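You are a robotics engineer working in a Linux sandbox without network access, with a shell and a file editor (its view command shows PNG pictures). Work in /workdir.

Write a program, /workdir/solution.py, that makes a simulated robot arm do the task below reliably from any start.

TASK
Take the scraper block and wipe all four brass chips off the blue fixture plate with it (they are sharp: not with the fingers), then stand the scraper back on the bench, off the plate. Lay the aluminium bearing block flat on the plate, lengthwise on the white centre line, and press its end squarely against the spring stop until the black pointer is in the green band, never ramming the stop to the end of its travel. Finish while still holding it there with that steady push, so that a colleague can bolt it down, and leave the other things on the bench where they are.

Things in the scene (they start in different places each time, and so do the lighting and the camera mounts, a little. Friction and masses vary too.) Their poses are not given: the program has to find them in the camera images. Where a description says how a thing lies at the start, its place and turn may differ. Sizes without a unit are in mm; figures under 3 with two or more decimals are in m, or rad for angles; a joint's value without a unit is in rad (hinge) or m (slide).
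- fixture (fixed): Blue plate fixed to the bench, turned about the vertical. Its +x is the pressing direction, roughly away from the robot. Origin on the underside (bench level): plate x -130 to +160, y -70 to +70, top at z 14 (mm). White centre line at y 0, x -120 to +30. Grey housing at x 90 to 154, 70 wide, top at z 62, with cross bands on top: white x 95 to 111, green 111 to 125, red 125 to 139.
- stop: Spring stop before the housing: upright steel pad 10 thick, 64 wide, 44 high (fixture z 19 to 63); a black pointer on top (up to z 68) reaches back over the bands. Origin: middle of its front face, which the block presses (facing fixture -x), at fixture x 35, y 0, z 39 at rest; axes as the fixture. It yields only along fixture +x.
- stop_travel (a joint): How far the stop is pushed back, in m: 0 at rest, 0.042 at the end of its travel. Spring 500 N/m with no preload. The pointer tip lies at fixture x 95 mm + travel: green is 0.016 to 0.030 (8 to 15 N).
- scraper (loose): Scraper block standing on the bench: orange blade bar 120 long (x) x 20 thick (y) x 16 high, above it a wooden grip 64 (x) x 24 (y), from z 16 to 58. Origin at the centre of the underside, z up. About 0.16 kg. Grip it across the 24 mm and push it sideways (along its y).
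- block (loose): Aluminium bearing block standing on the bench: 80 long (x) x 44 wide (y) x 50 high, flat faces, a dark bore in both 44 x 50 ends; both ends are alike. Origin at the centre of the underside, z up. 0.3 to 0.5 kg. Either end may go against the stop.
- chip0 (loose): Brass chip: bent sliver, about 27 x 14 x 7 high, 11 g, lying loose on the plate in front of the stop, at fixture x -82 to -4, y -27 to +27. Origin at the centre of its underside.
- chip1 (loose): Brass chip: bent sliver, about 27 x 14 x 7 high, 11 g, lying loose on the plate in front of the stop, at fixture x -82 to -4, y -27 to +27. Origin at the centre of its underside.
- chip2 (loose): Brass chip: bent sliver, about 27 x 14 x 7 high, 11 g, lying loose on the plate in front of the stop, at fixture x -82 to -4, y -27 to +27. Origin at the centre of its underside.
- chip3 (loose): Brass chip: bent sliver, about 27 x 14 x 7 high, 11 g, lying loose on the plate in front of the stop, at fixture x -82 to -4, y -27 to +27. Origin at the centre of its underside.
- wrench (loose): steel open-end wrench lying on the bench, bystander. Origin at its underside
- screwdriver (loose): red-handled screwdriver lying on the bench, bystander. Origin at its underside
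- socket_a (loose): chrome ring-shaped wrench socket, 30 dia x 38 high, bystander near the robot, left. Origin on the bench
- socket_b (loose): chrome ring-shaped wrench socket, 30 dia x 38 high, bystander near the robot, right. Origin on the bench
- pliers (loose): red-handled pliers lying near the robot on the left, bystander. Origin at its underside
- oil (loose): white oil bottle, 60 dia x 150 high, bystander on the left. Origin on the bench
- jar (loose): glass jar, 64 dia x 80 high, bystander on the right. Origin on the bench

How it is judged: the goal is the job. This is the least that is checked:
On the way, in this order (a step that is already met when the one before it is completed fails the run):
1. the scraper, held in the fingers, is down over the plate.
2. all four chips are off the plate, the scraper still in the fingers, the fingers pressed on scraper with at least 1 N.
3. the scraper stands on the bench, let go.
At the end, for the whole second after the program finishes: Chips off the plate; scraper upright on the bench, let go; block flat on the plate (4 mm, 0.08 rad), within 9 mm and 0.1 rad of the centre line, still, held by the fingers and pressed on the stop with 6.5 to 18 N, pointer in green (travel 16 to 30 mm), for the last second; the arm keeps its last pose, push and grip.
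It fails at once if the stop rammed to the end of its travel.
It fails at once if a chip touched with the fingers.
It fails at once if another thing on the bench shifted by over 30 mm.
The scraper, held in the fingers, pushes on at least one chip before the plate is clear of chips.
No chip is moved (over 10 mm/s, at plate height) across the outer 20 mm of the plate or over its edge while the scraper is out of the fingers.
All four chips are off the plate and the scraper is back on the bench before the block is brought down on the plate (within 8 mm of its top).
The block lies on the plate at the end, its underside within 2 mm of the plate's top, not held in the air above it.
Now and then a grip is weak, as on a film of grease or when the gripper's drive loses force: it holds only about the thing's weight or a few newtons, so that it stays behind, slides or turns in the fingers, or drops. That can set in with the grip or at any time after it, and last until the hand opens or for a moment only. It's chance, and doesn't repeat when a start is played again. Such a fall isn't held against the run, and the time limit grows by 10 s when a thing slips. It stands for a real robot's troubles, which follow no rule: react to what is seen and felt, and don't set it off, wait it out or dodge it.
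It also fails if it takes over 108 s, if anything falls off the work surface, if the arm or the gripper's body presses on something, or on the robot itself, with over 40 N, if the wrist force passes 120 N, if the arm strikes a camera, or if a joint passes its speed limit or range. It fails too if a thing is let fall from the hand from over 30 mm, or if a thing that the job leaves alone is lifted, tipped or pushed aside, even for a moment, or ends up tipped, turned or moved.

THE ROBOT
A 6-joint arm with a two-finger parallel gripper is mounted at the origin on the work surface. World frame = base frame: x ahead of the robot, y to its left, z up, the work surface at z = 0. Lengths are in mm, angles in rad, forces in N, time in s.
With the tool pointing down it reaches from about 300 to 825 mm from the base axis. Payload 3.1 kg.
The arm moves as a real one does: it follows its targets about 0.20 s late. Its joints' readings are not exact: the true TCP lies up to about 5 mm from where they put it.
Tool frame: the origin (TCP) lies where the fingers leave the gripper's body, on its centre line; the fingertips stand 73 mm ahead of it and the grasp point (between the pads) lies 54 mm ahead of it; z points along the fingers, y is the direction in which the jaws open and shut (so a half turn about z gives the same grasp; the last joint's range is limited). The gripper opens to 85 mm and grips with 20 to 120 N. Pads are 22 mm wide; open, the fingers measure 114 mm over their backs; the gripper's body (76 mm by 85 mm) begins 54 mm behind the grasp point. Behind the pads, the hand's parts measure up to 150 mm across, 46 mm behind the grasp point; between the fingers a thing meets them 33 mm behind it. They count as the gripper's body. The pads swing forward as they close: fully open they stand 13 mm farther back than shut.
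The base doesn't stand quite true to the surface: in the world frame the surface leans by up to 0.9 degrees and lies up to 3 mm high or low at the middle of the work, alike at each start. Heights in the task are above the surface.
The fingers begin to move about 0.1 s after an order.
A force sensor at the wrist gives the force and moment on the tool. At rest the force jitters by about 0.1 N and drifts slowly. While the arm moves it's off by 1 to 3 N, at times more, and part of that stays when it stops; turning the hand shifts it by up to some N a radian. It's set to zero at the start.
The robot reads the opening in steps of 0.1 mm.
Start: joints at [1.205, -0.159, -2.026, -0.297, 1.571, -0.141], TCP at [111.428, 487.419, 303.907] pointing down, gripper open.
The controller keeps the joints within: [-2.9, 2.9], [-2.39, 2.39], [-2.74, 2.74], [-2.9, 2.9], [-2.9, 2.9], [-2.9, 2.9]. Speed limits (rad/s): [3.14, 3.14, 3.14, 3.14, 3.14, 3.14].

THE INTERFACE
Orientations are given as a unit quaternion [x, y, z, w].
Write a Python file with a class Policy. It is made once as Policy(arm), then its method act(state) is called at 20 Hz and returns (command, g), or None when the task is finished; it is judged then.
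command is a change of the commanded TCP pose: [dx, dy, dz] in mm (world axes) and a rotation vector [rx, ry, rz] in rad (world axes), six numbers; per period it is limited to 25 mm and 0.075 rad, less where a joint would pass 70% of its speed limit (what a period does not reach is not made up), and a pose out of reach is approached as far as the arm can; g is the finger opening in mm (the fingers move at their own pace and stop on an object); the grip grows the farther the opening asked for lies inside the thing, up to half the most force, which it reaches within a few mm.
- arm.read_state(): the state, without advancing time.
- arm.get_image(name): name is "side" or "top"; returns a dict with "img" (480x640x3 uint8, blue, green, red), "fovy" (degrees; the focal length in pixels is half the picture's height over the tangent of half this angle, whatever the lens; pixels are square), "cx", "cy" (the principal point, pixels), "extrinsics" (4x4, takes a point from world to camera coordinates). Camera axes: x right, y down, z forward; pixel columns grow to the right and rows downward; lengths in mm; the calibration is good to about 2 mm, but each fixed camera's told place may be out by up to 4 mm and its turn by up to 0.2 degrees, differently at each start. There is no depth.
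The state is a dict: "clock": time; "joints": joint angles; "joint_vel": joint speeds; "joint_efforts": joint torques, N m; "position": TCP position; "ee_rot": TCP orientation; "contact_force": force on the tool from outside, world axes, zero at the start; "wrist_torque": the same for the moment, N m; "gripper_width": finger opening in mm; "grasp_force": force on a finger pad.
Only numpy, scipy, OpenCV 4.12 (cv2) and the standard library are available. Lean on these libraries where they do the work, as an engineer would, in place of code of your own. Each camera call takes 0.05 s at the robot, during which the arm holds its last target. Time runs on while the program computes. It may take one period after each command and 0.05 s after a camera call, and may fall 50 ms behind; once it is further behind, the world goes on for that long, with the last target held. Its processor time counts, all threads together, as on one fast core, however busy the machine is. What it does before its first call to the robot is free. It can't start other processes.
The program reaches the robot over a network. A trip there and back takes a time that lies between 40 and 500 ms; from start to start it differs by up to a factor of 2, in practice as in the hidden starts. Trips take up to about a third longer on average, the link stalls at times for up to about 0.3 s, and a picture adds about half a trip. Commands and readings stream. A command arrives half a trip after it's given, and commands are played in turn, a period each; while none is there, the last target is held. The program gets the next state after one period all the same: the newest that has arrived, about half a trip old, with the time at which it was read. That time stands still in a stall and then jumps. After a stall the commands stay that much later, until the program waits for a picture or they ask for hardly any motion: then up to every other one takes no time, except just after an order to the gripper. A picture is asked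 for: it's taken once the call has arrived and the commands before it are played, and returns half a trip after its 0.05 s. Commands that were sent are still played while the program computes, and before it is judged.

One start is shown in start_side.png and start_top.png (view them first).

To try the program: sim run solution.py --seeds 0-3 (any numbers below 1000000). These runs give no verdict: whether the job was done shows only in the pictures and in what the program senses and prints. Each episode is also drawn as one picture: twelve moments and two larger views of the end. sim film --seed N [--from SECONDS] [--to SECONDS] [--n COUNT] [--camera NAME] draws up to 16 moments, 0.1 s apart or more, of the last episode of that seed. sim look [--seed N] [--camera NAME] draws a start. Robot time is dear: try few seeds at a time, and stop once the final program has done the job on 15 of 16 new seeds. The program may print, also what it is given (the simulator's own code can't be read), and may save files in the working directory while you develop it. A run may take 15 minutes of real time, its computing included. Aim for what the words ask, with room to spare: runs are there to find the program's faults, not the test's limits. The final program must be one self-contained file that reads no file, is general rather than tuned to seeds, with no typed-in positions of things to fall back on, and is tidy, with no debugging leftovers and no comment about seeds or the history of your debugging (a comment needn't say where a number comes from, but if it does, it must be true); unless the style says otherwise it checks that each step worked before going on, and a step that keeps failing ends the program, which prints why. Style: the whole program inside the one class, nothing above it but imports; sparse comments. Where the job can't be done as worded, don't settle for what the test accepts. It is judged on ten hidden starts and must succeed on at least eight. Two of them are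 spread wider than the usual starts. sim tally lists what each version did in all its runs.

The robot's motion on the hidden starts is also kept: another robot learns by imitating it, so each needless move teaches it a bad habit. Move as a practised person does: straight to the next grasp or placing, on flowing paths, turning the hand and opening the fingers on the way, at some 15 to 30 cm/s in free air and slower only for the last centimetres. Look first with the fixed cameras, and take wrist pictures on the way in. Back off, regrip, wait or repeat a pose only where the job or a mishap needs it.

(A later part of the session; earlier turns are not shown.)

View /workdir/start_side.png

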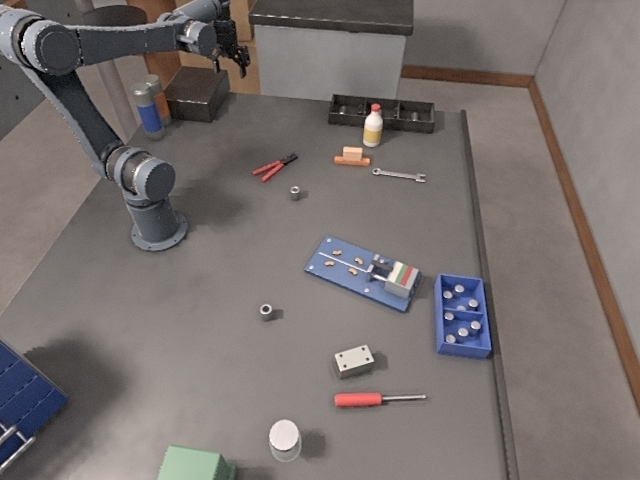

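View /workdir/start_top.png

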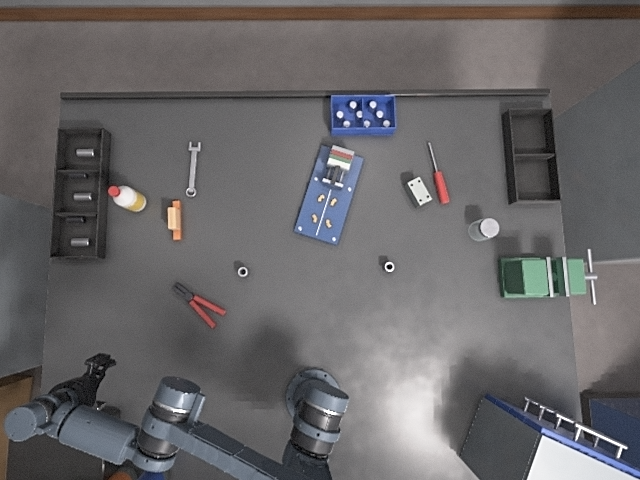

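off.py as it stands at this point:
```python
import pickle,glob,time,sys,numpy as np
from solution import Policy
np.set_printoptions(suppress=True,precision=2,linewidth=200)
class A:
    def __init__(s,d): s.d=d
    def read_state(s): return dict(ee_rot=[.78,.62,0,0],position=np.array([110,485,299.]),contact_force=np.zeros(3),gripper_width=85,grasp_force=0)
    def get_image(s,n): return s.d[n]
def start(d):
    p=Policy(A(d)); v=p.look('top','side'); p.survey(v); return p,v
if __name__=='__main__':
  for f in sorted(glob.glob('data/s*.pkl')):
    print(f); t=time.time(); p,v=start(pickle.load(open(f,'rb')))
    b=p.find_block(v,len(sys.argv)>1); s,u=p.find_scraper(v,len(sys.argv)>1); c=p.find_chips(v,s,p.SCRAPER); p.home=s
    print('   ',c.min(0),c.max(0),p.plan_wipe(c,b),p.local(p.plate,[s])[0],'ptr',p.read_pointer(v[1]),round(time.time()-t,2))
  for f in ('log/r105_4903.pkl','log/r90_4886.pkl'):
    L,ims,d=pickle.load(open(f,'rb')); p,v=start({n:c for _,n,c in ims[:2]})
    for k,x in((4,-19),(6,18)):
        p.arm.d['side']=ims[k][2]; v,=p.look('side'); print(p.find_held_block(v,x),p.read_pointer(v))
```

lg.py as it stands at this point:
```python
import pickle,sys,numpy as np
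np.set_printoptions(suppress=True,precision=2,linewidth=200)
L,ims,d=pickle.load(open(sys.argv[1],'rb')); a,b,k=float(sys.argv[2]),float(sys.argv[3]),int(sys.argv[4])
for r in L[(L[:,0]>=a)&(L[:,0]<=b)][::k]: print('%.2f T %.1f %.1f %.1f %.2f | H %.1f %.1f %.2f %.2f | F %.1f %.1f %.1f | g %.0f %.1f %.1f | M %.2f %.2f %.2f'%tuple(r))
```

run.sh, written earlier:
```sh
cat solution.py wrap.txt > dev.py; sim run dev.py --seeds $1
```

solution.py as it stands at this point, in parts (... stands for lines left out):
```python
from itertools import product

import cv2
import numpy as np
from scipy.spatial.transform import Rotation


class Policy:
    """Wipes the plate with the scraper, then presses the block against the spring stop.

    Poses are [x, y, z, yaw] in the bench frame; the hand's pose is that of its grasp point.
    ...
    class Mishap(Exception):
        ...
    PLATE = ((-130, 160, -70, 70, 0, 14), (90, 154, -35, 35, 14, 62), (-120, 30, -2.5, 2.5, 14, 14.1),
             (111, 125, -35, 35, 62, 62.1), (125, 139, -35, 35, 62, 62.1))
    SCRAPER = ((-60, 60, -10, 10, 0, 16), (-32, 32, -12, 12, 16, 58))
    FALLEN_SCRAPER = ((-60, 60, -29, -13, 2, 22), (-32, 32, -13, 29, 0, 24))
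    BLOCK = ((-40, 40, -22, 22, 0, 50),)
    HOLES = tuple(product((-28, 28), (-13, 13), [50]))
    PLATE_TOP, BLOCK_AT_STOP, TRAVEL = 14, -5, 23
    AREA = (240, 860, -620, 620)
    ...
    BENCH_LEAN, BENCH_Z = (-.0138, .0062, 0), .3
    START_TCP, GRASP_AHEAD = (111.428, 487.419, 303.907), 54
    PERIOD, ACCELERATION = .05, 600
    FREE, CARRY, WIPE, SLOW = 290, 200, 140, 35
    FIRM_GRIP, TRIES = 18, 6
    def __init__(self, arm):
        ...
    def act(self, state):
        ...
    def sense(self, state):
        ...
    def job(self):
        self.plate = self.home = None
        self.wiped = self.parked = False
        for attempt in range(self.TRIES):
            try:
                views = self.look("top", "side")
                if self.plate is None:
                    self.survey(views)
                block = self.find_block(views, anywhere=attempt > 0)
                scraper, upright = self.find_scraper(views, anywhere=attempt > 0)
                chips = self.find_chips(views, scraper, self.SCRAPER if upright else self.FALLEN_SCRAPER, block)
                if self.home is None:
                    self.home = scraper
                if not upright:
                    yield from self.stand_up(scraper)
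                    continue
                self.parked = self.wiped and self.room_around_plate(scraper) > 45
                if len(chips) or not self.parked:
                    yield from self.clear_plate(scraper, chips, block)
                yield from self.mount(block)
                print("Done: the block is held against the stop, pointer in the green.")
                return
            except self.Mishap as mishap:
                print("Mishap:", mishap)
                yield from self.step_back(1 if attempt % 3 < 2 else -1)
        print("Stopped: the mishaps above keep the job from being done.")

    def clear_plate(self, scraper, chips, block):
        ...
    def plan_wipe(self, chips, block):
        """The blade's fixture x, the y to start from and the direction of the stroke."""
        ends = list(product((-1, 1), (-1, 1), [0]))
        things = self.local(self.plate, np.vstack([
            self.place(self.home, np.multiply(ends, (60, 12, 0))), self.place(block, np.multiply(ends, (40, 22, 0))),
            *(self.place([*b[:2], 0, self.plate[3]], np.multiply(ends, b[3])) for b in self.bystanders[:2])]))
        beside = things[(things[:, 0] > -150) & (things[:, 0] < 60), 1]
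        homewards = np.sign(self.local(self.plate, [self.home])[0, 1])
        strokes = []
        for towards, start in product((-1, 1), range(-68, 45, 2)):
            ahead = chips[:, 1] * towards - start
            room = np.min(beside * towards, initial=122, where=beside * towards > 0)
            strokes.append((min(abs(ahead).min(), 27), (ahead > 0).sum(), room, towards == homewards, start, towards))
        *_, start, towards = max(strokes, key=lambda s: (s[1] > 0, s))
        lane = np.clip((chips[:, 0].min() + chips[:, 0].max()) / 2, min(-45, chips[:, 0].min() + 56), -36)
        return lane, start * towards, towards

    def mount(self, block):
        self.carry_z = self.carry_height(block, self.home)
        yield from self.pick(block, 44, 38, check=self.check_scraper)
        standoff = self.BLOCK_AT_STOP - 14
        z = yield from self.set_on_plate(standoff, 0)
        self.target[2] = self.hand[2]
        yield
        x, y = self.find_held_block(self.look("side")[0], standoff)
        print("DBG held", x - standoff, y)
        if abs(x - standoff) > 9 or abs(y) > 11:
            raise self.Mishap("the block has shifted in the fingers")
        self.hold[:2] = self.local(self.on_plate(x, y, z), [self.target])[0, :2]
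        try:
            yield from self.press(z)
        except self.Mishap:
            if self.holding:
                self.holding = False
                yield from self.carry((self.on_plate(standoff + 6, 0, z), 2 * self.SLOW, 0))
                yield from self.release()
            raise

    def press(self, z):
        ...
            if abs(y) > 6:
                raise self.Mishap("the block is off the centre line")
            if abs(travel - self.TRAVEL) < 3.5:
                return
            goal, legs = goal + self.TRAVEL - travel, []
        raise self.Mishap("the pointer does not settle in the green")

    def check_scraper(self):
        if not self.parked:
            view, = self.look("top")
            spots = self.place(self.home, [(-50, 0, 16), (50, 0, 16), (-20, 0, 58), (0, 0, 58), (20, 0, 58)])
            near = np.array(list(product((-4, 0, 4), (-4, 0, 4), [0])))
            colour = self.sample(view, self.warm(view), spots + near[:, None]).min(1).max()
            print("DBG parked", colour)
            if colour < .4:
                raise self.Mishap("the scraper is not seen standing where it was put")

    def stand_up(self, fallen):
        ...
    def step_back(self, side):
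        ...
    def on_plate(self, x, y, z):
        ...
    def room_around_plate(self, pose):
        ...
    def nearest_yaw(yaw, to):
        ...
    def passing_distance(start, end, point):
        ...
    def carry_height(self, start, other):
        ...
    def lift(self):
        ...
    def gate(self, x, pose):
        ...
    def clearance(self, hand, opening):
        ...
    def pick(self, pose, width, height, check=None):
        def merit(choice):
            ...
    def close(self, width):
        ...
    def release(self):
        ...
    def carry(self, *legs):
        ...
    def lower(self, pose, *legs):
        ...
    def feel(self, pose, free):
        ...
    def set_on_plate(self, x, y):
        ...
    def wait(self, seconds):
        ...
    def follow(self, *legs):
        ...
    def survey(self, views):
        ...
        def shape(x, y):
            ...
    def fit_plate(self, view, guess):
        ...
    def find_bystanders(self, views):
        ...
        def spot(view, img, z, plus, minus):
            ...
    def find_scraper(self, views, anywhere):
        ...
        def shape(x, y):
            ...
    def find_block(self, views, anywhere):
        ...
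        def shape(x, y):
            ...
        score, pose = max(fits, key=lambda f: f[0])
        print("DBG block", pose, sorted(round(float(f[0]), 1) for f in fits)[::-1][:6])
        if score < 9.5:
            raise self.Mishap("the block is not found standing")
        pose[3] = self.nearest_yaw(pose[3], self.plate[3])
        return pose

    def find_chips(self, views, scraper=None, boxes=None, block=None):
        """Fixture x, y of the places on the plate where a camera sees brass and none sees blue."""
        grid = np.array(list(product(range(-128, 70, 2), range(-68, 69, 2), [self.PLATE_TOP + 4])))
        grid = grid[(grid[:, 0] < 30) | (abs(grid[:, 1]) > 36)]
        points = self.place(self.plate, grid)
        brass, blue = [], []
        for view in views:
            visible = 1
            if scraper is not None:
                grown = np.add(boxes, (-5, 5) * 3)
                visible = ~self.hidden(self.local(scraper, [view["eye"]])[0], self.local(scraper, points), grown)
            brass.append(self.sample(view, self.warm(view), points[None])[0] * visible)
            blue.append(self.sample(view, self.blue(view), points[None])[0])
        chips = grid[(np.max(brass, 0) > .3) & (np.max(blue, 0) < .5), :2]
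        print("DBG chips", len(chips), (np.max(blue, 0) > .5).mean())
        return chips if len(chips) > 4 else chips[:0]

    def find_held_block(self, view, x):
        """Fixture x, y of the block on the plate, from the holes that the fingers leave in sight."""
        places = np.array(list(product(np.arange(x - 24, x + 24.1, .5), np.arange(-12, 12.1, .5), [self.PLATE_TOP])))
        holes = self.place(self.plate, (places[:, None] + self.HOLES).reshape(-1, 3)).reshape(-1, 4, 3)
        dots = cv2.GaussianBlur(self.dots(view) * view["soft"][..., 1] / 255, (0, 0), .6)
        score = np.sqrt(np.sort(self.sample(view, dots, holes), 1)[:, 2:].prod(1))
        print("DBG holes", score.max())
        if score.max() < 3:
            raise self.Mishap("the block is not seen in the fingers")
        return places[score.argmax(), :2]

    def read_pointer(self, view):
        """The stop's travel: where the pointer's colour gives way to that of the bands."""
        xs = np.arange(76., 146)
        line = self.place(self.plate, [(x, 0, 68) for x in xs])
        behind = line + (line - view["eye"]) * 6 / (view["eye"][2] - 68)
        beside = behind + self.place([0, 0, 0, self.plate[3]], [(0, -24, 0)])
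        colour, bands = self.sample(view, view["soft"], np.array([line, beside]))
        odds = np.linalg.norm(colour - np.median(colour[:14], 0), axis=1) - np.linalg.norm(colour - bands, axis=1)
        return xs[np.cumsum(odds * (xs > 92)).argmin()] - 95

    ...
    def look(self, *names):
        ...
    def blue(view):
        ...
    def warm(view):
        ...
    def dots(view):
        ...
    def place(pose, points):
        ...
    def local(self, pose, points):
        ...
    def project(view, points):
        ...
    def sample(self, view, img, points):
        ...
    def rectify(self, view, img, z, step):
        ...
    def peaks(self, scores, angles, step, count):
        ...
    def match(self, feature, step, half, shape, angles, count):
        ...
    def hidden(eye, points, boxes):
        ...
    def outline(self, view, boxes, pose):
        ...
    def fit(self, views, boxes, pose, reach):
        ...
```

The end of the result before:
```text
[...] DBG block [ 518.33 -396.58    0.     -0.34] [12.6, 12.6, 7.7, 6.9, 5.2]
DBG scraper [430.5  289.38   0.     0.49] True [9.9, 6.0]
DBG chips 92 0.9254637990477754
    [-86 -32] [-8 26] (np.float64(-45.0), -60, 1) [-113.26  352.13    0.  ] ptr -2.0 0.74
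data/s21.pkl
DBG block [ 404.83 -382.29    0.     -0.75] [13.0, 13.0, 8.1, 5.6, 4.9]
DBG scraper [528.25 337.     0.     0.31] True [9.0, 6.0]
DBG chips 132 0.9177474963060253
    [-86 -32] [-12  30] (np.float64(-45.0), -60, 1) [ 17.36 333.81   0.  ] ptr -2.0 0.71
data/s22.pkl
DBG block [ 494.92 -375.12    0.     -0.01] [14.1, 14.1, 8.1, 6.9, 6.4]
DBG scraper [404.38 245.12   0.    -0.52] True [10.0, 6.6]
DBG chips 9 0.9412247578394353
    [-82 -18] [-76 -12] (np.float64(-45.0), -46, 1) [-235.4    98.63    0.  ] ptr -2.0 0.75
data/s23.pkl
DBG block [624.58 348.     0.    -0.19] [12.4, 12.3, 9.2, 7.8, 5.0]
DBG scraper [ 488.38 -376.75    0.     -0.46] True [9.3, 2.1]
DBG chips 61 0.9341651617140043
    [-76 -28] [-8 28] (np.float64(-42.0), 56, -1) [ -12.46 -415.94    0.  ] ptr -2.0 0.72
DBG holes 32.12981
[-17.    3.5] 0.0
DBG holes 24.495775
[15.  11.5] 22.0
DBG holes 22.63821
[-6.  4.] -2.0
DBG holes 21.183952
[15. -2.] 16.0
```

```bash
cd /workdir; cat > c.py <<'E'
from off import *
import cv2,io,contextlib
from itertools import product
from scipy import ndimage as N
T=[]
grid=np.array(list(product(range(-128,30,2),range(-68,69,2),[19])))
for f in sorted(glob.glob('data/s*.pkl')):
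    p,v=start(pickle.load(open(f,'rb'))); o=[]; t=[]
    for w in v:
        c=p.sample(w,w['soft'],p.place(p.plate,grid)[None])[0].reshape(79,69,3); b,g,r=c.transpose(2,0,1); k=(r-b)/(r+b+20)
        G=grid.reshape(79,69,3); q=[k[(abs(G[...,0]-x)<22)&(abs(G[...,1]-y)<16)].max() for x,y in product((-66,-20),(-16,16))]
        rest=k[((G[...,0]<-98)|(G[...,0]>14)|(abs(G[...,1])>44))&(abs(G[...,1])<65)&(G[...,0]>-125)]
        o.append((min(q),rest.max(),np.median(k)))
        t.append(c.clip(0,255).astype(np.uint8)); t.append(cv2.cvtColor(np.uint8(np.clip(k*500+128,0,255)),8))
    print(f,np.array(o).ravel()); T.append(np.hstack(t))
cv2.imwrite('m.png',cv2.resize(np.vstack([np.hstack(T[i:i+3]) for i in range(0,24,3)]),None,fx=2,fy=2))
E
python3 c.py
```

View /workdir/m.png

```text
data/s00.pkl [ 0.07 -0.06 -0.24  0.05 -0.08 -0.22]
data/s01.pkl [ 0.08 -0.05 -0.25  0.05 -0.02 -0.11]
data/s02.pkl [ 0.11 -0.04 -0.23  0.02 -0.02 -0.06]
data/s03.pkl [ 0.08 -0.05 -0.23  0.06 -0.07 -0.15]
data/s04.pkl [ 0.08 -0.08 -0.22  0.04 -0.04 -0.19]
data/s05.pkl [ 0.07 -0.04 -0.25  0.02 -0.03 -0.12]
data/s06.pkl [ 0.08 -0.06 -0.18  0.04 -0.05 -0.18]
data/s07.pkl [ 0.08 -0.05 -0.2   0.04 -0.07 -0.19]
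data/s08.pkl [ 0.09 -0.02 -0.21  0.05 -0.07 -0.14]
data/s09.pkl [ 0.06 -0.08 -0.25  0.05 -0.02 -0.09]
data/s10.pkl [ 0.08 -0.06 -0.23  0.05 -0.05 -0.16]
data/s11.pkl [ 0.07 -0.04 -0.23  0.04 -0.03 -0.15]
data/s12.pkl [ 0.06 -0.03 -0.19  0.04 -0.09 -0.2 ]
data/s13.pkl [ 0.1  -0.05 -0.21  0.06 -0.04 -0.19]
data/s14.pkl [ 0.09 -0.   -0.17  0.03 -0.04 -0.07]
data/s15.pkl [ 0.1  -0.04 -0.15  0.03 -0.02 -0.2 ]
data/s16.pkl [ 0.09 -0.03 -0.21  0.04 -0.02 -0.08]
data/s17.pkl [ 0.09 -0.05 -0.21  0.05 -0.03 -0.18]
data/s18.pkl [ 0.09 -0.04 -0.24  0.03 -0.07 -0.23]
data/s19.pkl [ 0.1  -0.05 -0.2   0.05 -0.04 -0.21]
data/s20.pkl [ 0.09 -0.03 -0.22  0.07 -0.05 -0.18]
data/s21.pkl [ 0.1  -0.06 -0.2   0.07 -0.08 -0.17]
data/s22.pkl [ 0.04 -0.03 -0.16  0.01 -0.04 -0.21]
data/s23.pkl [ 0.08 -0.05 -0.19  0.03 -0.06 -0.19]
```

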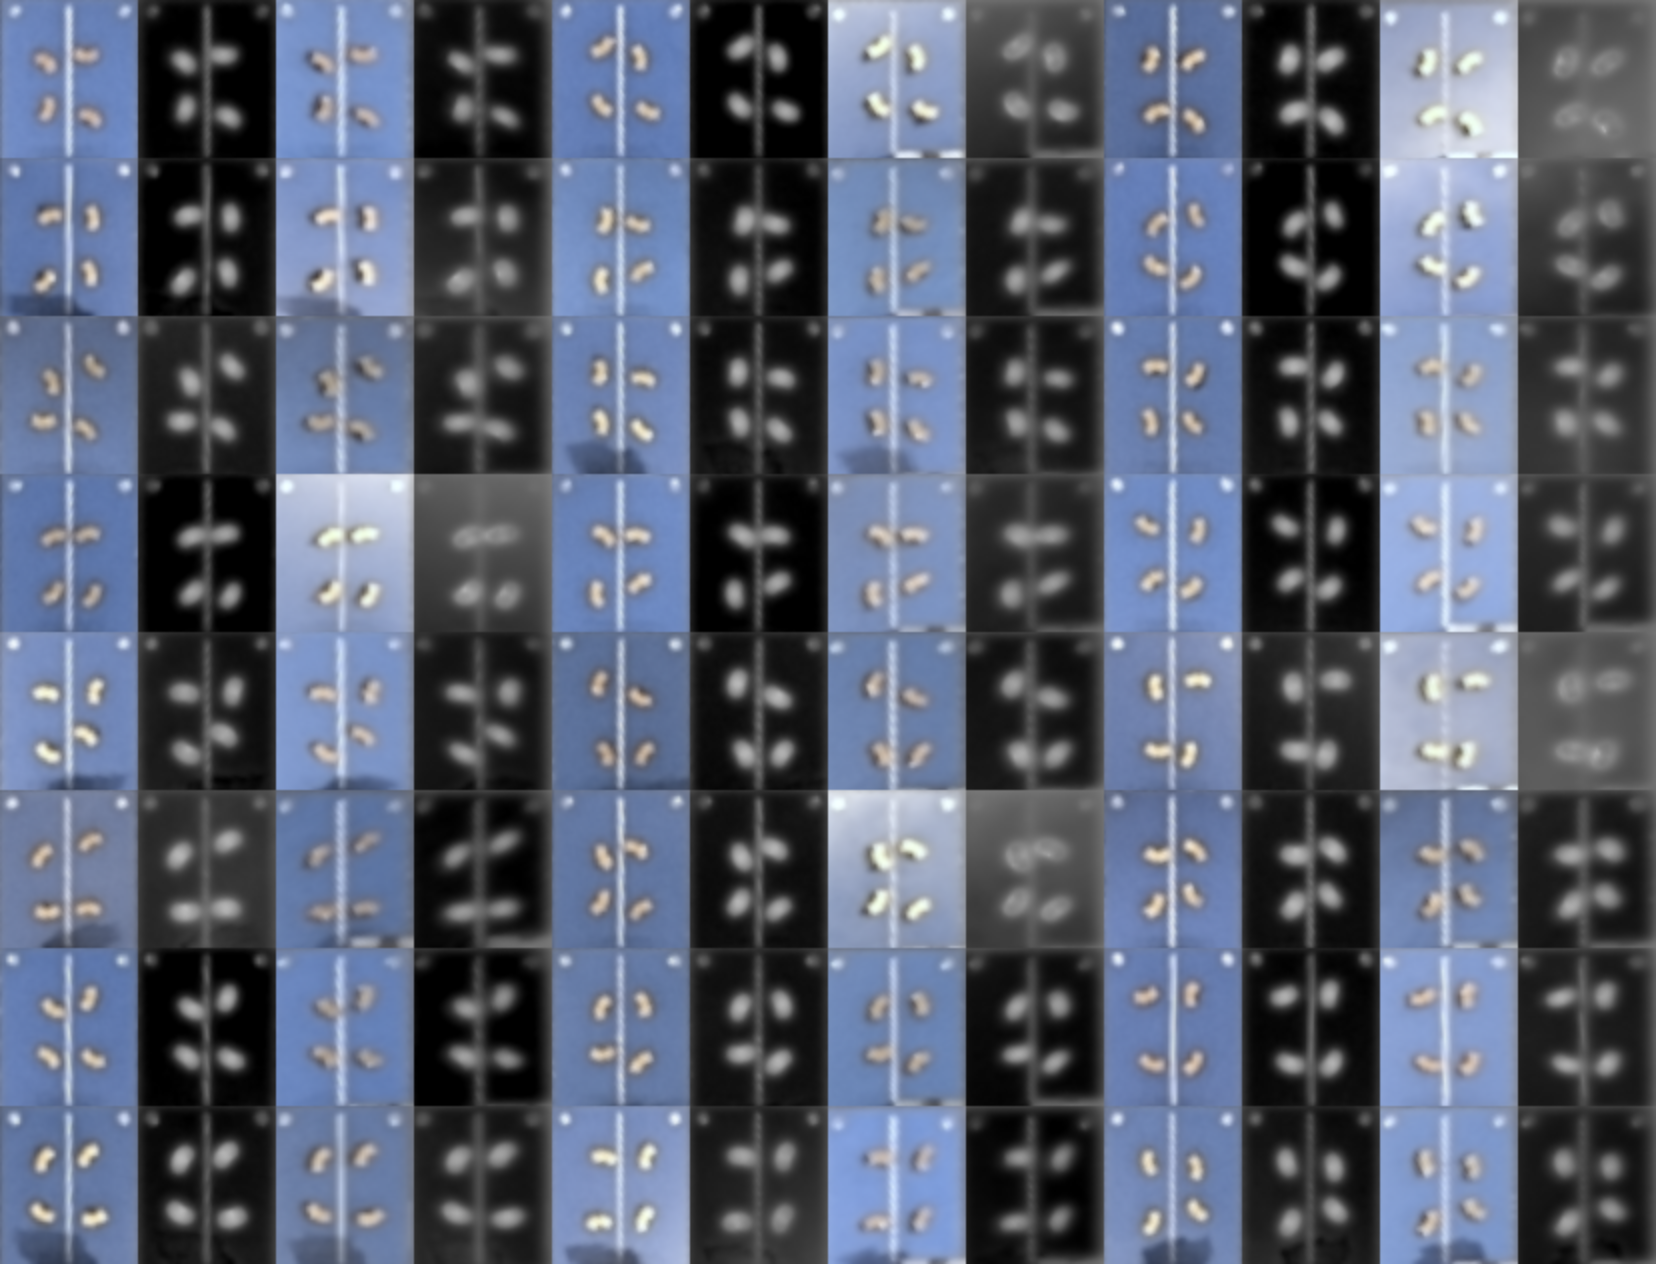

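```bash
cd /workdir; python3 - <<'E'
s=open('solution.py').read()
a=s.index("    def find_chips"); b=s.index("    def find_held_block")
s=s[:a]+'''    def find_chips(self, views, scraper=None, boxes=None):
        """Fixture x, y of the patches of the plate that are redder than blue."""
        x, y = np.mgrid[-124:68:2, -64:65:2]
        points = self.place(self.plate, np.c_[x.ravel(), y.ravel(), np.full(x.size, self.PLATE_TOP + 5)])
        total = count = 0
        for view in views:
            b, _, r = self.sample(view, view["soft"], points[None])[0].T
            seen = r + b > 90
            if scraper is not None:
                grown = np.add(boxes, (-6, 6) * 3)
                seen &= ~self.hidden(self.local(scraper, [view["eye"]])[0], self.local(scraper, points), grown)
            total, count = total + seen * (r - b) / (r + b + 20), count + seen
        brass = np.where(count > 0, total / np.maximum(count, 1), -1).reshape(x.shape)
        brass[(x > 24) & (abs(y) < 44)] = -1
        chips = ndimage.binary_propagation(brass > .018, mask=brass > -.015)
        print("DBG chips", chips.sum(), ndimage.label(chips)[1], brass.max(), (brass < -.08).mean())
        return np.c_[x[chips], y[chips]]

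'''+s[b:]
s=s.replace("self.FALLEN_SCRAPER, block)","self.FALLEN_SCRAPER)").replace("from scipy.spatial","from scipy import ndimage\nfrom scipy.spatial")
s=s.replace('''            strokes.append((min(abs(ahead).min(), 27), (ahead > 0).sum(), room, towards == homewards, start, towards))
        *_, start, towards = max(strokes, key=lambda s: (s[1] > 0, s))
''','''            gap, caught = abs(ahead).min(), (ahead > 0).sum()
            strokes.append((caught > 0, gap >= 18, caught, room, towards == homewards, min(gap, 28), start, towards))
        *_, start, towards = max(strokes)
''')
s=s.replace("argmin()] - 95","argmin()] - 94")
s=s.replace('''            if colour < .4:
                raise self.Mishap("the scraper is not seen standing where it was put")
''','''            if colour < .4 or len(self.find_chips([view])):
                raise self.Mishap("the scraper is not seen standing in its place, or the plate is not clear")
''').replace("check_scraper","check_wipe")
open('solution.py','w').write(s)
E
python3 off.py | grep -A1 chips | grep -v '^--' | paste - - | cut -c1-170; sh run.sh 0-3
```

```text
DBG chips 201 4 0.07086890935897827 0.9381410256410256	    [-78 -30] [-6 28] (np.float64(-42.0), 56, -1) [-134.1  -253.39    0.  ] ptr -1.0 0.8
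DBG chips 273 4 0.0672164335846901 0.9056089743589744	    [-90 -28] [-10  36] (np.float64(-45.0), 64, -1) [ 116.65 -247.77    0.  ] ptr 1.0 0.61
DBG chips 380 4 0.07859335094690323 0.8463141025641026	    [-80 -30] [ 2 30] (np.float64(-39.0), 58, -1) [ 101.44 -283.24    0.  ] ptr -18.0 0.61
DBG chips 275 4 0.08944223821163177 0.9142628205128205	    [-78 -32] [ 4 30] (np.float64(-37.0), 58, -1) [-194.72 -435.7     0.  ] ptr -18.0 0.65
DBG chips 261 4 0.08420868217945099 0.9217948717948717	    [-76 -26] [ 2 28] (np.float64(-37.0), 56, -1) [   5.64 -157.19    0.  ] ptr 1.0 0.63
DBG chips 248 4 0.060547564178705215 0.9104166666666667	    [-80 -26] [ 0 28] (np.float64(-40.0), -54, 1) [-250.98  295.01    0.  ] ptr -1.0 0.65
DBG chips 283 4 0.08049233257770538 0.8963141025641026	    [-86 -36] [-8 34] (np.float64(-45.0), -64, 1) [-97.7  322.65   0.  ] ptr 0.0 0.64
DBG chips 243 4 0.0768030509352684 0.9235576923076924	    [-82 -26] [-6 32] (np.float64(-44.0), 60, -1) [  83.36 -294.63    0.  ] ptr -1.0 0.67
DBG chips 288 4 0.08536911010742188 0.8932692307692308	    [-86 -28] [-12  30] (np.float64(-45.0), -56, 1) [ 13.03 300.57   0.  ] ptr 0.0 0.67
DBG chips 302 3 0.07684597373008728 0.9014423076923077	    [-76 -26] [ 0 30] (np.float64(-38.0), -54, 1) [-118.05  361.96    0.  ] ptr 0.0 0.69
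DBG chips 289 3 0.0752684623003006 0.9173076923076923	    [-76 -30] [ 0 28] (np.float64(-38.0), 56, -1) [  12.5  -278.43    0.  ] ptr 0.0 0.65
DBG chips 219 4 0.06879524141550064 0.9142628205128205	    [-84 -34] [-8 32] (np.float64(-45.0), -62, 1) [-208.09  175.74    0.  ] ptr 0.0 0.67
DBG chips 273 4 0.07237762957811356 0.9145833333333333	    [-78 -32] [ 0 32] (np.float64(-39.0), -60, 1) [-25.62 230.66   0.  ] ptr -18.0 0.67
DBG chips 322 4 0.09764145314693451 0.8969551282051282	    [-88 -30] [ 4 32] (np.float64(-42.0), 60, -1) [  44.2  -231.76    0.  ] ptr 0.0 0.63
DBG chips 443 3 0.0835309773683548 0.816025641025641	    [-88 -28] [ 6 36] (np.float64(-41.0), 64, -1) [  88.4  -549.83    0.  ] ptr 1.0 0.63
DBG chips 290 4 0.08108510076999664 0.9022435897435898	    [-84 -36] [ 0 30] (np.float64(-42.0), -64, 1) [-49.   251.01   0.  ] ptr -1.0 0.68
DBG chips 377 4 0.07025078684091568 0.8503205128205128	    [-78 -30] [-2 30] (np.float64(-40.0), -58, 1) [-189.53  225.54    0.  ] ptr -1.0 0.66
DBG chips 345 4 0.097120001912117 0.8932692307692308	    [-78 -28] [-4 32] (np.float64(-41.0), -56, 1) [-96.27 261.3    0.  ] ptr 0.0 0.63
DBG chips 229 4 0.07740764319896698 0.9293269230769231	    [-86 -28] [-12  32] (np.float64(-45.0), 60, -1) [  20.84 -436.41    0.  ] ptr -18.0 0.64
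DBG chips 277 4 0.08669678866863251 0.9224358974358975	    [-82 -28] [-6 30] (np.float64(-44.0), -56, 1) [-115.97  269.91    0.  ] ptr 0.0 0.66
DBG chips 272 4 0.09147117286920547 0.9096153846153846	    [-92 -36] [-4 28] (np.float64(-45.0), -64, 1) [-113.26  352.13    0.  ] ptr -1.0 0.61
DBG chips 324 4 0.09541670978069305 0.9088141025641026	    [-90 -38] [-10  36] (np.float64(-45.0), -66, 1) [ 17.36 333.81   0.  ] ptr -1.0 0.67
DBG chips 194 4 0.059501245617866516 0.9147435897435897	    [-84 -30] [-8 32] (np.float64(-45.0), -58, 1) [-235.4    98.63    0.  ] ptr -1.0 0.69
DBG chips 248 4 0.07506389915943146 0.9206730769230769	    [-82 -30] [-2 32] (np.float64(-42.0), 60, -1) [ -12.46 -415.94    0.  ] ptr -1.0 0.65
seed 0: ran (27.58 s, 0.38 s of it while the program computed)
  peaks (forces smoothed over 0.04 s; joint_speed as a share of its limit): {'wrist_N': 21.77, 'joint_speed': 0.27}
  printed:
    DBG block [513.71 264.83   0.    -0.84] [14.5, 14.5, 7.7, 7.3, 6.6]
    DBG scraper [ 586.25 -347.88    0.     -0.07] True [10.3, 6.2]
    DBG chips 273 4 0.0672164335846901 0.9056089743589744
    DBG pick [ 586.25 -347.88    0.     -0.07] 0 32 112.0 99.0
    DBG touch 12 0.41993002692976944 3.2766526107672176 47.211939096450806
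    DBG touch 3 -0.041144593012312214 3.284647113439805 47.80075192451477
    DBG chips 0 0 -0.04605238512158394 0.9910256410256411
    DBG pick [513.71 264.83   0.    -0.84] 0 32 112.0 99.0
    DBG parked 1.0
    DBG chips 0 0 -0.05573755502700806 0.9975961538461539
    DBG touch 10 0.2300775402995754 4.092703184925396 48.040287494659424
    DBG holes 32.171844
    DBG held 1.5 3.5
    DBG holes 25.929384
    DBG end 19.5 3.5 22.0 14.916963567677863 16.555584659375832 [-2.23  4.59 -1.6  -0.  ] 49.80937957763672
    DBG holes 22.882805
    DBG end 24.0 2.5 28.0 16.88740722060214 18.158847188413382 [-2.32  4.7  -1.6  -0.  ] 50.00024378299713
    Done: the block is held against the stop, pointer in the green.
    /workdir/log/r105_4903.pkl
seed 1: ran (24.08 s, 0.41 s of it while the program computed)
  peaks (forces smoothed over 0.04 s; joint_speed as a share of its limit): {'wrist_N': 18.07, 'joint_speed': 0.24}
  printed:
    DBG block [440.58 189.67   0.    -0.03] [13.3, 13.3, 7.8, 7.5, 7.2]
    DBG scraper [ 599.75 -244.88    0.      0.09] True [10.9, 6.7]
    DBG chips 201 4 0.07086890935897827 0.9381410256410256
    DBG pick [ 599.75 -244.88    0.      0.09] 0 32 112.0 99.0
    DBG touch 8 0.05278631003631773 3.248364236694826 47.48277962207794
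    DBG touch 4 -0.07925914719303506 3.0953526346063542 47.822781801223755
    DBG chips 0 0 -0.04518827423453331 0.9879807692307693
    DBG pick [440.58 189.67   0.    -0.03] 0 32 112.0 50.2880386865303
    DBG parked 1.0
    DBG chips 0 0 -0.062062934041023254 0.9987179487179487
    DBG touch 15 0.06719735424334772 3.0857028227270127 48.14487934112549
    DBG holes 22.320429
    DBG held 2.5 2.5
    DBG holes 25.070429
    DBG end 20.0 -2.5 19.0 13.35319187127795 16.54661187473584 [-3.27 -4.42 -1.5  -0.  ] 49.8221629858017
    Done: the block is held against the stop, pointer in the green.
    /workdir/log/r90_4886.pkl
seed 2: ran (28.28 s, 0.42 s of it while the program computed)
  peaks (forces smoothed over 0.04 s; joint_speed as a share of its limit): {'wrist_N': 20.39, 'joint_speed': 0.24}
  printed:
    DBG block [583.46 345.42   0.    -0.31] [14.2, 14.0, 7.7, 6.0, 5.6]
    DBG scraper [ 561.75 -321.      0.     -0.61] True [10.7, 6.7]
    DBG chips 380 4 0.07859335094690323 0.8463141025641026
    DBG pick [ 561.75 -321.      0.     -0.61] 0 32 112.0 99.0
    DBG touch 13 0.3363425650448306 3.6295233840520034 47.55213260650635
    DBG touch 7 0.04137467193819333 3.0084291251359563 48.0115807056427
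    DBG chips 0 0 -0.027264678850769997 0.9780448717948718
    DBG pick [583.46 345.42   0.    -0.31] 0 32 112.0 99.0
    DBG parked 1.0
    DBG chips 0 0 -0.03483162447810173 0.9817307692307692
    DBG touch 10 0.33486457017920657 3.498524539313906 48.0165034532547
    DBG holes 40.91748
    DBG held 2.0 5.0
    DBG holes 42.755222
    DBG end 18.5 3.5 17.0 13.751938899358768 13.462963009554791 [-2.62  4.98 -1.54  0.  ] 49.341527223587036
    DBG holes 45.792244
    DBG end 23.0 5.5 17.0 16.219800732229448 15.248398976309602 [-2.74  5.56 -1.56  0.  ] 49.56898212432861
    Done: the block is held against the stop, pointer in the green.
    /workdir/log/r203_4923.pkl
seed 3: ran (29.09 s, 0.35 s of it while the program computed)
  peaks (forces smoothed over 0.04 s; joint_speed as a share of its limit): {'wrist_N': 19.39, 'joint_speed': 0.3}
  printed:
    DBG block [539.75 320.88   0.     0.25] [13.2, 13.2, 7.9, 5.5, 5.5]
    DBG scraper [ 457.5  -411.25    0.     -0.36] True [10.3, 6.5]
    DBG chips 275 4 0.08944223821163177 0.9142628205128205
    DBG pick [ 457.5  -411.25    0.     -0.36] 0 32 112.0 99.0
    DBG touch 10 0.3531695524798053 3.0592285063701032 47.372599840164185
    DBG touch 6 -0.11126740593897466 3.642743968248457 47.789488434791565
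    DBG chips 0 0 -0.022928262129426003 0.9855769230769231
    DBG pick [539.75 320.88   0.     0.25] 0 32 112.0 85.78465750238854
    DBG parked 1.0
    DBG chips 0 0 -0.02607438899576664 0.9875
    DBG touch 9 0.3504276139101634 4.198696584632169 47.96359419822693
    DBG holes 24.109343
    DBG held 3.0 -1.5
    DBG holes 27.077555
    DBG end 19.5 -3.0 22.0 13.500844476988739 14.322130252896807 [-2.39 -2.75 -1.61  0.  ] 49.35666561126709
    DBG holes 28.17933
    DBG end 24.0 -2.5 25.0 15.579960720025317 15.648033396705264 [-2.49 -2.77 -1.62  0.  ] 49.50634717941284
    Done: the block is held against the stop, pointer in the green.
    /workdir/log/r34_4719.pkl
seed 0 drawn, picture: /workdir/pics/film_32_0.png
seed 1 drawn, picture: /workdir/pics/film_32_1.png
seed 2 drawn, picture: /workdir/pics/film_32_2.png
seed 3 drawn, picture: /workdir/pics/film_32_3.png
4 run
```

```bash
cd /workdir; cat > e.py <<'E'
import cv2,sys
from off import *
T=[]
for f in sys.argv[1:]:
    L,ims,d=pickle.load(open(f,'rb')); p,v=start({n:c for _,n,c in ims[:2]})
    p.arm.d['side']=[c for _,n,c in ims if n=='side'][-1]; v,=p.look('side'); a=p.plate[3]; s=.5
    M=np.array([[np.cos(a),-np.sin(a),0,p.plate[0]],[np.sin(a),np.cos(a),0,p.plate[1]],[0,0,1,0],[0,0,0,1]])
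    im=cv2.warpPerspective(v['img'],v['P']@M@np.array([[s,0,-60],[0,-s,50],[0,0,65],[0,0,1]]),(450,230),flags=cv2.INTER_CUBIC|cv2.WARP_INVERSE_MAP).clip(0,255).astype(np.uint8)
    cv2.line(im,(0,100),(40,100),(0,255,0)); cv2.putText(im,f[4:-4],(2,222),0,.5,(0,255,255)); T.append(im)
T+=[T[0]*0]*(-len(T)%4)
cv2.imwrite('m.png',np.vstack([np.hstack(T[i:i+4]) for i in range(0,len(T),4)]))
E
python3 e.py log/r105_4903.pkl log/r90_4886.pkl log/r203_4923.pkl log/r34_4719.pkl; python3 lg.py log/r203_4923.pkl 23 29 2
```

View /workdir/m.png

```text
23.03 T 537.1 -14.2 50.8 -0.32 | H 537.2 -13.9 52.70 -0.32 | F -3.2 -0.8 -1.5 | g 42 43.3 47.9 | M 0.03 0.08 -0.03
23.14 T 537.6 -14.8 52.7 -0.32 | H 538.0 -14.0 52.67 -0.32 | F -3.5 -0.6 3.1 | g 42 43.3 48.2 | M 0.10 0.27 -0.04
23.69 T 539.9 -17.3 52.7 -0.32 | H 538.4 -14.1 52.65 -0.32 | F -4.5 -0.2 7.0 | g 42 43.3 48.8 | M 0.13 0.55 -0.04
23.78 T 542.4 -19.8 52.7 -0.32 | H 538.4 -14.1 52.64 -0.32 | F -4.4 -0.2 7.0 | g 42 43.3 48.8 | M 0.13 0.56 -0.05
23.89 T 545.3 -21.8 52.8 -0.32 | H 538.4 -14.1 52.65 -0.32 | F -4.4 -0.2 7.0 | g 42 43.3 48.8 | M 0.13 0.55 -0.04
23.99 T 548.4 -23.2 52.9 -0.32 | H 538.4 -14.1 52.64 -0.32 | F -4.4 0.2 7.0 | g 42 43.3 48.8 | M 0.11 0.57 -0.07
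24.09 T 551.7 -24.4 53.1 -0.32 | H 538.4 -14.3 52.67 -0.32 | F -4.9 0.8 8.3 | g 42 43.3 49.0 | M 0.11 0.61 -0.10
24.19 T 555.1 -25.5 53.3 -0.32 | H 539.9 -14.8 52.66 -0.32 | F -4.3 -0.0 7.3 | g 42 43.3 49.0 | M 0.01 0.53 -0.07
24.24 T 558.4 -26.6 53.5 -0.32 | H 541.0 -15.3 52.66 -0.32 | F -4.2 0.3 6.8 | g 42 43.3 49.0 | M 0.05 0.48 -0.06
24.38 T 561.7 -27.7 53.7 -0.32 | H 544.3 -17.2 52.67 -0.32 | F -4.1 0.2 6.0 | g 42 43.3 48.9 | M 0.08 0.44 -0.05
24.48 T 565.0 -28.8 53.9 -0.32 | H 547.3 -18.8 52.67 -0.32 | F -3.9 0.0 5.8 | g 42 43.3 48.8 | M 0.02 0.40 -0.06
24.59 T 568.3 -29.9 54.0 -0.32 | H 550.2 -20.0 52.66 -0.32 | F -5.1 0.4 6.1 | g 42 43.3 48.7 | M 0.04 0.60 -0.09
24.68 T 570.6 -30.7 54.2 -0.32 | H 552.8 -20.8 52.67 -0.32 | F -6.4 0.7 6.3 | g 42 43.3 48.7 | M 0.12 0.76 -0.10
24.79 T 570.6 -30.7 54.2 -0.32 | H 556.0 -21.7 52.63 -0.32 | F -8.7 0.6 7.4 | g 42 43.3 48.9 | M 0.14 1.09 -0.17
24.89 T 570.6 -30.7 54.2 -0.32 | H 559.0 -22.7 52.64 -0.32 | F -10.2 1.1 8.4 | g 42 43.3 49.0 | M 0.19 1.36 -0.21
24.99 T 570.6 -30.7 54.2 -0.32 | H 562.1 -23.7 52.64 -0.32 | F -12.3 1.6 9.2 | g 42 43.3 49.1 | M 0.24 1.63 -0.26
25.09 T 570.6 -30.7 54.2 -0.32 | H 565.0 -24.7 52.64 -0.32 | F -13.7 1.0 9.7 | g 42 43.3 49.2 | M 0.28 1.84 -0.30
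25.66 T 571.3 -30.9 54.2 -0.32 | H 568.0 -25.7 52.64 -0.32 | F -15.5 1.3 10.9 | g 42 43.3 49.3 | M 0.31 2.11 -0.34
25.75 T 574.3 -31.9 54.2 -0.32 | H 568.0 -25.7 52.62 -0.32 | F -15.8 1.3 11.0 | g 42 43.3 49.4 | M 0.32 2.14 -0.33
25.86 T 574.9 -32.1 54.2 -0.32 | H 568.0 -25.7 52.63 -0.32 | F -15.7 1.3 10.9 | g 42 43.3 49.4 | M 0.32 2.15 -0.33
25.96 T 574.9 -32.1 54.2 -0.32 | H 568.0 -25.7 52.63 -0.32 | F -15.9 1.4 11.1 | g 42 43.3 49.4 | M 0.33 2.18 -0.35
26.04 T 574.9 -32.1 54.2 -0.32 | H 568.3 -25.7 52.62 -0.32 | F -16.2 1.4 11.2 | g 42 43.3 49.4 | M 0.32 2.20 -0.34
26.15 T 574.9 -32.1 54.2 -0.32 | H 569.8 -26.0 52.63 -0.32 | F -16.8 1.4 11.6 | g 42 43.3 49.4 | M 0.37 2.34 -0.36
26.24 T 574.9 -32.1 54.2 -0.32 | H 571.0 -26.3 52.64 -0.32 | F -17.4 1.4 12.1 | g 42 43.3 49.5 | M 0.36 2.42 -0.37
```

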